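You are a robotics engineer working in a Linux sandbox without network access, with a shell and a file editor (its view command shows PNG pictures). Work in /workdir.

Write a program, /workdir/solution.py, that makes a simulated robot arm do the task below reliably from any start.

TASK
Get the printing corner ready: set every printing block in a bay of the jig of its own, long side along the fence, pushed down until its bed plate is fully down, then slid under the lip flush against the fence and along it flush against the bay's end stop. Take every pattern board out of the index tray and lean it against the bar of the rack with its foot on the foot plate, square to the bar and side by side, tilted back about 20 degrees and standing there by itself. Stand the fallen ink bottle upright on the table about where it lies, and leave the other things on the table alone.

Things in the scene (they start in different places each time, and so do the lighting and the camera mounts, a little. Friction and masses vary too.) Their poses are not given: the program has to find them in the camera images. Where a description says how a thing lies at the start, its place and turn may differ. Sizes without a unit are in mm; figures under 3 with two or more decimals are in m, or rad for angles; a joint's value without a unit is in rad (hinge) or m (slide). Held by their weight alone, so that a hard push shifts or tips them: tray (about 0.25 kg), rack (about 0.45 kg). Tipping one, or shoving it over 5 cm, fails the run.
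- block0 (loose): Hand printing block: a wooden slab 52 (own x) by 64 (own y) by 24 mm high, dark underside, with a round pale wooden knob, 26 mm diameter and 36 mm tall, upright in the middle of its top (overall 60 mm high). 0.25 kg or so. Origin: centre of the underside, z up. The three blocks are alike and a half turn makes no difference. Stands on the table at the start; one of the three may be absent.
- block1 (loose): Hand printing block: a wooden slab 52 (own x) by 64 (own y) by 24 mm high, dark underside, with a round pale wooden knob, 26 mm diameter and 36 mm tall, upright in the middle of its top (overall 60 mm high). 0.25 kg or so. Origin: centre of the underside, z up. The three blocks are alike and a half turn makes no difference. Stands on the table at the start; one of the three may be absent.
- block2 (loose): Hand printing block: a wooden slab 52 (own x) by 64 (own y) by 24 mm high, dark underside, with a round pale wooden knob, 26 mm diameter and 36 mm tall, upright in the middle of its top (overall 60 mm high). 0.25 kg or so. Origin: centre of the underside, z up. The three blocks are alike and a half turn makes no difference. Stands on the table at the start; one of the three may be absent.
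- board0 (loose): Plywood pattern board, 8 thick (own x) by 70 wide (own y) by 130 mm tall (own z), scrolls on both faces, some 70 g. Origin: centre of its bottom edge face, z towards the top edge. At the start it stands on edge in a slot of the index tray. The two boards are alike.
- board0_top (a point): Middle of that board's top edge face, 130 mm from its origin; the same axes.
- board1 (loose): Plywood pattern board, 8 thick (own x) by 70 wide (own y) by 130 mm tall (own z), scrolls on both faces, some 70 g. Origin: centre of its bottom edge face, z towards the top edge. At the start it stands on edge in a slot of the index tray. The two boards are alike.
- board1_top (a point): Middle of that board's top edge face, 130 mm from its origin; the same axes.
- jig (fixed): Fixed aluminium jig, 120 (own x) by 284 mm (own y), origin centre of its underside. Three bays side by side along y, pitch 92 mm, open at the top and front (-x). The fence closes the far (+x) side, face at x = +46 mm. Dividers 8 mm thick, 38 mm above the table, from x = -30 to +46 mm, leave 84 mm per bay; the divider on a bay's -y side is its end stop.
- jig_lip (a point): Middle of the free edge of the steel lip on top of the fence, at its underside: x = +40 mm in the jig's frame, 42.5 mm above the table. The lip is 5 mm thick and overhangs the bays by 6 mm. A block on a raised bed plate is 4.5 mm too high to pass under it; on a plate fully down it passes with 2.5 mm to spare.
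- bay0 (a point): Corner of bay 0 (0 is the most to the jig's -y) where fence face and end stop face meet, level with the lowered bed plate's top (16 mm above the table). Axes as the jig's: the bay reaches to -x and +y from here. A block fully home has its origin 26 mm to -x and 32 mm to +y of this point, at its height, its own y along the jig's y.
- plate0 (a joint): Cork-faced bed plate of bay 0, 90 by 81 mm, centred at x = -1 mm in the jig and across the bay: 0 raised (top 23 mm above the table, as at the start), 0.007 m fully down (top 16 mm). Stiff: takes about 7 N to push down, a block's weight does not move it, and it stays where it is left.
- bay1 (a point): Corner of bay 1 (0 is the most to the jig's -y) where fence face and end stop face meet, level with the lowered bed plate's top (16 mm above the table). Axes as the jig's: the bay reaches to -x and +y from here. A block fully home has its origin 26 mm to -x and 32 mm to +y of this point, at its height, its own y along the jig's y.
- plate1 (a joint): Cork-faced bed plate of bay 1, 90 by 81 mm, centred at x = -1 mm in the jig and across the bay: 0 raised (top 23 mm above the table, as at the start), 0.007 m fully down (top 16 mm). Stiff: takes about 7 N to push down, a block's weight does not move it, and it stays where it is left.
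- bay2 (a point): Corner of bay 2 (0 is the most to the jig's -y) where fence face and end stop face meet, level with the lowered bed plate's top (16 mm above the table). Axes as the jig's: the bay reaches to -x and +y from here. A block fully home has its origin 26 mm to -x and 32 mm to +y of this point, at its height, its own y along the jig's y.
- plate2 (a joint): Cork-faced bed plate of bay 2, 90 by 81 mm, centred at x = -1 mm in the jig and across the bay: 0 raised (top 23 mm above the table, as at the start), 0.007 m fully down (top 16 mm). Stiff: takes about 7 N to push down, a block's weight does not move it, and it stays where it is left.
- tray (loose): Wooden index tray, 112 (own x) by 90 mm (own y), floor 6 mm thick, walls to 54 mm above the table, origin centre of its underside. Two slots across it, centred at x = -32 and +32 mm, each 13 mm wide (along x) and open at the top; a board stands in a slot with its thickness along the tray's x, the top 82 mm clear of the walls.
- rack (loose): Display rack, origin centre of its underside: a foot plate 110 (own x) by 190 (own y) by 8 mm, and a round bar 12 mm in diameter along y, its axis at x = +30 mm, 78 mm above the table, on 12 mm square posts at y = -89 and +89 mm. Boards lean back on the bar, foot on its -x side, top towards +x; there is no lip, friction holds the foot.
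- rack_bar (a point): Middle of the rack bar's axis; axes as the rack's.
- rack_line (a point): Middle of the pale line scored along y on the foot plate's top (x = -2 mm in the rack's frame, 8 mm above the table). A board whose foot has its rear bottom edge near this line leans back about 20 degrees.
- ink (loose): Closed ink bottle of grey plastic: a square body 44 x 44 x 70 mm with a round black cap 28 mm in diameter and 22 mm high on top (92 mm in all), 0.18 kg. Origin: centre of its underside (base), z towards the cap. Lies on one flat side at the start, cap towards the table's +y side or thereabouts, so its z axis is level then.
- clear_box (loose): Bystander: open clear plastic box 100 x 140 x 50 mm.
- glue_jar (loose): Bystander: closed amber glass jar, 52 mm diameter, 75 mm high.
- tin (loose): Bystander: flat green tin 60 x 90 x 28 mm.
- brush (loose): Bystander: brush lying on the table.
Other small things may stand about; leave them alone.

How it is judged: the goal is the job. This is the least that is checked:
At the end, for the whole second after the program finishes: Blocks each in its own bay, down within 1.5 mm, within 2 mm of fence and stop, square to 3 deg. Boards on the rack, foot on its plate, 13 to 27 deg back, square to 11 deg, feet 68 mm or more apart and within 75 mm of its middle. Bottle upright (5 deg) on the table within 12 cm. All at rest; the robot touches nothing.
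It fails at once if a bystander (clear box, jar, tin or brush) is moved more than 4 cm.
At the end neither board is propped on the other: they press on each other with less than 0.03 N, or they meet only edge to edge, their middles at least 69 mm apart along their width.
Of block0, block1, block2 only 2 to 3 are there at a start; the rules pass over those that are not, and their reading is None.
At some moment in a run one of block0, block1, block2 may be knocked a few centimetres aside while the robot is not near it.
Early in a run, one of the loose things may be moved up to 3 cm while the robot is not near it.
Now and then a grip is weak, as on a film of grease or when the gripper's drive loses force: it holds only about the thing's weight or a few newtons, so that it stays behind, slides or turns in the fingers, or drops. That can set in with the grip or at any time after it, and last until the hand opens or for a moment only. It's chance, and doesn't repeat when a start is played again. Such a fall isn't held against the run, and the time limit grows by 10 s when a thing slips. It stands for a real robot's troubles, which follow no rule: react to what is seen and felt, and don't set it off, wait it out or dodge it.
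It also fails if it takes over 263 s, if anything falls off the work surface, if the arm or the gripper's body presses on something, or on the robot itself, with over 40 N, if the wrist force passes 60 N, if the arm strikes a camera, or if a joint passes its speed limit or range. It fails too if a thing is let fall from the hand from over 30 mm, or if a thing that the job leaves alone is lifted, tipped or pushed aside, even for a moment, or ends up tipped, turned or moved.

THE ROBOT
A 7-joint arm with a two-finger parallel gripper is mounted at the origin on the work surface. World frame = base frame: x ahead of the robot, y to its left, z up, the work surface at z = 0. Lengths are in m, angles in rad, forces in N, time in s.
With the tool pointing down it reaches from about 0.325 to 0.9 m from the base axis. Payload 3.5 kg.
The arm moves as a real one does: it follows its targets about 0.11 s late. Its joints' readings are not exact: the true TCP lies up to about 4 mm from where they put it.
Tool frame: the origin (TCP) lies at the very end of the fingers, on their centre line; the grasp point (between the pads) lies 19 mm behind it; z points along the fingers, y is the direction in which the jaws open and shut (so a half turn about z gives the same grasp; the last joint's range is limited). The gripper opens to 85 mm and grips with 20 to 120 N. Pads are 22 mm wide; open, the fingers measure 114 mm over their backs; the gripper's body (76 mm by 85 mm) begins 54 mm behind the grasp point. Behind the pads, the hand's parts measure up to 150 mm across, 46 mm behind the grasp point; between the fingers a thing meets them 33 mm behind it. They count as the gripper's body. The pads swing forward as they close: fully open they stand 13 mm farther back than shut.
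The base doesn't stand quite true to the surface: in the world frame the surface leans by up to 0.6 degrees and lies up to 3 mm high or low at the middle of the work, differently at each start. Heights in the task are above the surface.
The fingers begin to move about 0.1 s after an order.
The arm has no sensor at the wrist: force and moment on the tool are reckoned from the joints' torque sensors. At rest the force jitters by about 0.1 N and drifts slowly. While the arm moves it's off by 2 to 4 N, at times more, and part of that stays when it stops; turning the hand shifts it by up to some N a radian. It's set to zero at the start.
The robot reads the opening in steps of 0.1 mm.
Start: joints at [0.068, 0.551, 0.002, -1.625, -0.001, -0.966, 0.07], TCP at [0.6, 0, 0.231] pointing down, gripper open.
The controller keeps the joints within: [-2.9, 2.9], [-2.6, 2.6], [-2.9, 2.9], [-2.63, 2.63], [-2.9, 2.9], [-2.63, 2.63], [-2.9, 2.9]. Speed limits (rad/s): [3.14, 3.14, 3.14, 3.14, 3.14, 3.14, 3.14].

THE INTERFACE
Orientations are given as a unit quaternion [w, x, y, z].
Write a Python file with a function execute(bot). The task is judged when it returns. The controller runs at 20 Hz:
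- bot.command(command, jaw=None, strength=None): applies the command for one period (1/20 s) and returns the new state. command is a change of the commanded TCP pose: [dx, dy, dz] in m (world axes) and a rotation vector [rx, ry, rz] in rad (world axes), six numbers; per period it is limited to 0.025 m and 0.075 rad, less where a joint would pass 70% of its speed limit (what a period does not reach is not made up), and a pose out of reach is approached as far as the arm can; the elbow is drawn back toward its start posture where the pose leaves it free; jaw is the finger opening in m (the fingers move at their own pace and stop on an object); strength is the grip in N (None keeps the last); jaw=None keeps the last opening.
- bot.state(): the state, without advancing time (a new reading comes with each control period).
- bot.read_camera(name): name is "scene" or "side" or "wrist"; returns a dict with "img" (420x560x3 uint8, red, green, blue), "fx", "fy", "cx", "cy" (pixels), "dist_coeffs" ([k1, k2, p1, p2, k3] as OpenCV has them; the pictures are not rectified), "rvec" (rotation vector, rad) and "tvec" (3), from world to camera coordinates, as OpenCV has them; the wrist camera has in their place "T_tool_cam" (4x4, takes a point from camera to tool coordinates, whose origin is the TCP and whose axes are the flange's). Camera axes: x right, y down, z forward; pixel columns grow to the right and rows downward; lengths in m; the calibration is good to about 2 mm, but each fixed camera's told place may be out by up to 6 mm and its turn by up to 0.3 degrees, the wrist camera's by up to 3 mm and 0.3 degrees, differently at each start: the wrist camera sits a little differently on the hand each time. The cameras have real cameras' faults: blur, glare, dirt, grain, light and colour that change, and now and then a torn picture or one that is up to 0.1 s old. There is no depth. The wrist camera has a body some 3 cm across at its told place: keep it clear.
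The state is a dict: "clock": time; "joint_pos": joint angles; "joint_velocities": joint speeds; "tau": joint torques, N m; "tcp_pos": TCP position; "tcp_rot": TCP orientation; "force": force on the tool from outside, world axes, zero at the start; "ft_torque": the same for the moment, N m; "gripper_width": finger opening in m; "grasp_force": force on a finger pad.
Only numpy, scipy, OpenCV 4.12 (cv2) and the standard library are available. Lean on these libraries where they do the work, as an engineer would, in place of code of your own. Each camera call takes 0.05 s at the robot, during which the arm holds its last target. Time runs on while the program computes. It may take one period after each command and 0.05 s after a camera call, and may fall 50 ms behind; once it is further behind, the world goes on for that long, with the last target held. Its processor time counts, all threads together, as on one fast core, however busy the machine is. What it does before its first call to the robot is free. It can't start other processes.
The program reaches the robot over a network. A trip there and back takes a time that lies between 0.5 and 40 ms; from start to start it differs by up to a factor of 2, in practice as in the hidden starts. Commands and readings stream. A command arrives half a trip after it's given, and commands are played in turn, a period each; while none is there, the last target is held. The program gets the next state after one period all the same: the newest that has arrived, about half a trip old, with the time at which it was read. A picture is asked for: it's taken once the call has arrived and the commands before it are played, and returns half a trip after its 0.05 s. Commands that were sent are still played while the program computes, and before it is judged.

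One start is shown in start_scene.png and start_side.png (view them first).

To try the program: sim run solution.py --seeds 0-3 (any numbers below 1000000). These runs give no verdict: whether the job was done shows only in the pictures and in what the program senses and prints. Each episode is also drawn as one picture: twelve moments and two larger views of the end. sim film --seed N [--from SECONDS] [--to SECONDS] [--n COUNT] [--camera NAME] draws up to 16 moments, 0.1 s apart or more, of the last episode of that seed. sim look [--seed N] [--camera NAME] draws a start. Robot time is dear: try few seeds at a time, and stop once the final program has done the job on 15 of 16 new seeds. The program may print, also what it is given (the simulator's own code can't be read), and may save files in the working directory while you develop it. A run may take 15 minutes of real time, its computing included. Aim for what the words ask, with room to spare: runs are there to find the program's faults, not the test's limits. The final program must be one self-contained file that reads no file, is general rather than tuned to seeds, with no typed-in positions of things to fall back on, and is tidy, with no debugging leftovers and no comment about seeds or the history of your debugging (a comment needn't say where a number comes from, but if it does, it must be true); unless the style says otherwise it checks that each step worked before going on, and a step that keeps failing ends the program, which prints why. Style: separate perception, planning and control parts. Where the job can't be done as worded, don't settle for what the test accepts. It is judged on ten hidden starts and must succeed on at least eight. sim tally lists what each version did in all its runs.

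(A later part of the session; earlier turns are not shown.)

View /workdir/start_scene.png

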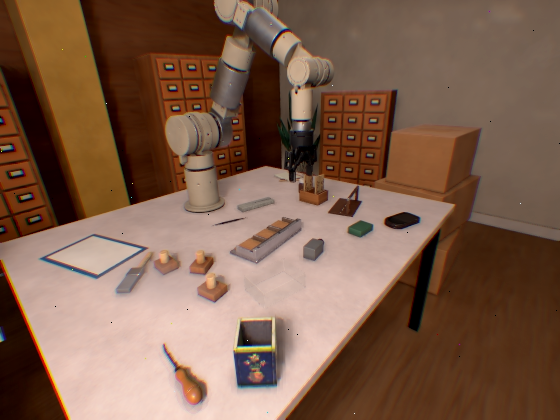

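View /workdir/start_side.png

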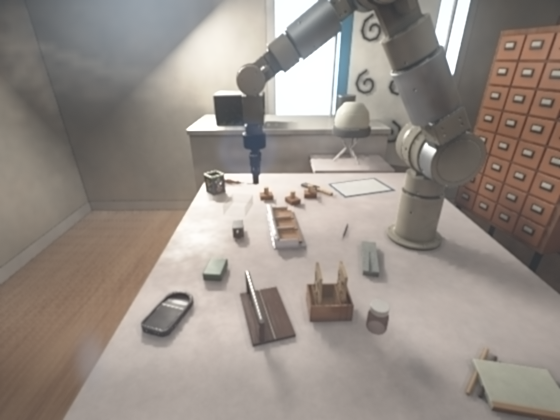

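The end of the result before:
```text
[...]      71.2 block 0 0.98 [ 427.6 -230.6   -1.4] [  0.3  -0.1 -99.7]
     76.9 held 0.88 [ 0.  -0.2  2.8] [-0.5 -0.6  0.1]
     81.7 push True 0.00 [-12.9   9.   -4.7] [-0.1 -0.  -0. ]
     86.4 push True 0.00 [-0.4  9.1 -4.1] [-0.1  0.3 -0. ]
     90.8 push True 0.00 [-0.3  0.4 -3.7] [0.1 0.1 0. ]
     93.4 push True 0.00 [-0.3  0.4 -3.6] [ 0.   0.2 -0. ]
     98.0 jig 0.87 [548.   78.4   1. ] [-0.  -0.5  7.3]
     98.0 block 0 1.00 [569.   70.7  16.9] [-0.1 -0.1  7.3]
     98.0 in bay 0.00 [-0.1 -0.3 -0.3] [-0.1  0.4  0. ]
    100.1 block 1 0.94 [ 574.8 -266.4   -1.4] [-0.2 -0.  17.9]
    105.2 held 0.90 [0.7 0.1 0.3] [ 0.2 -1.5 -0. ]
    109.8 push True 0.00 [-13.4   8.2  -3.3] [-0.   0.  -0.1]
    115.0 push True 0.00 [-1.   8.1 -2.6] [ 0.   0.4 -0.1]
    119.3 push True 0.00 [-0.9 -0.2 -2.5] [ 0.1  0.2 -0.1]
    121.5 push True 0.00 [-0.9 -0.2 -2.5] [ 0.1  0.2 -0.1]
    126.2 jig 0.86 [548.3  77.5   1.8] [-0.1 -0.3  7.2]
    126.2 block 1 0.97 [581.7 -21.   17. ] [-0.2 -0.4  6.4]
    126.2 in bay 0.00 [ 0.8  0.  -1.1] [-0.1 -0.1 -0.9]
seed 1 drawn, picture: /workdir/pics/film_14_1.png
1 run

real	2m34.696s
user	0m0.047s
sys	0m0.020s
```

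View /workdir/m.png

View /workdir/p.png

View /workdir/pics/film_14_1.png

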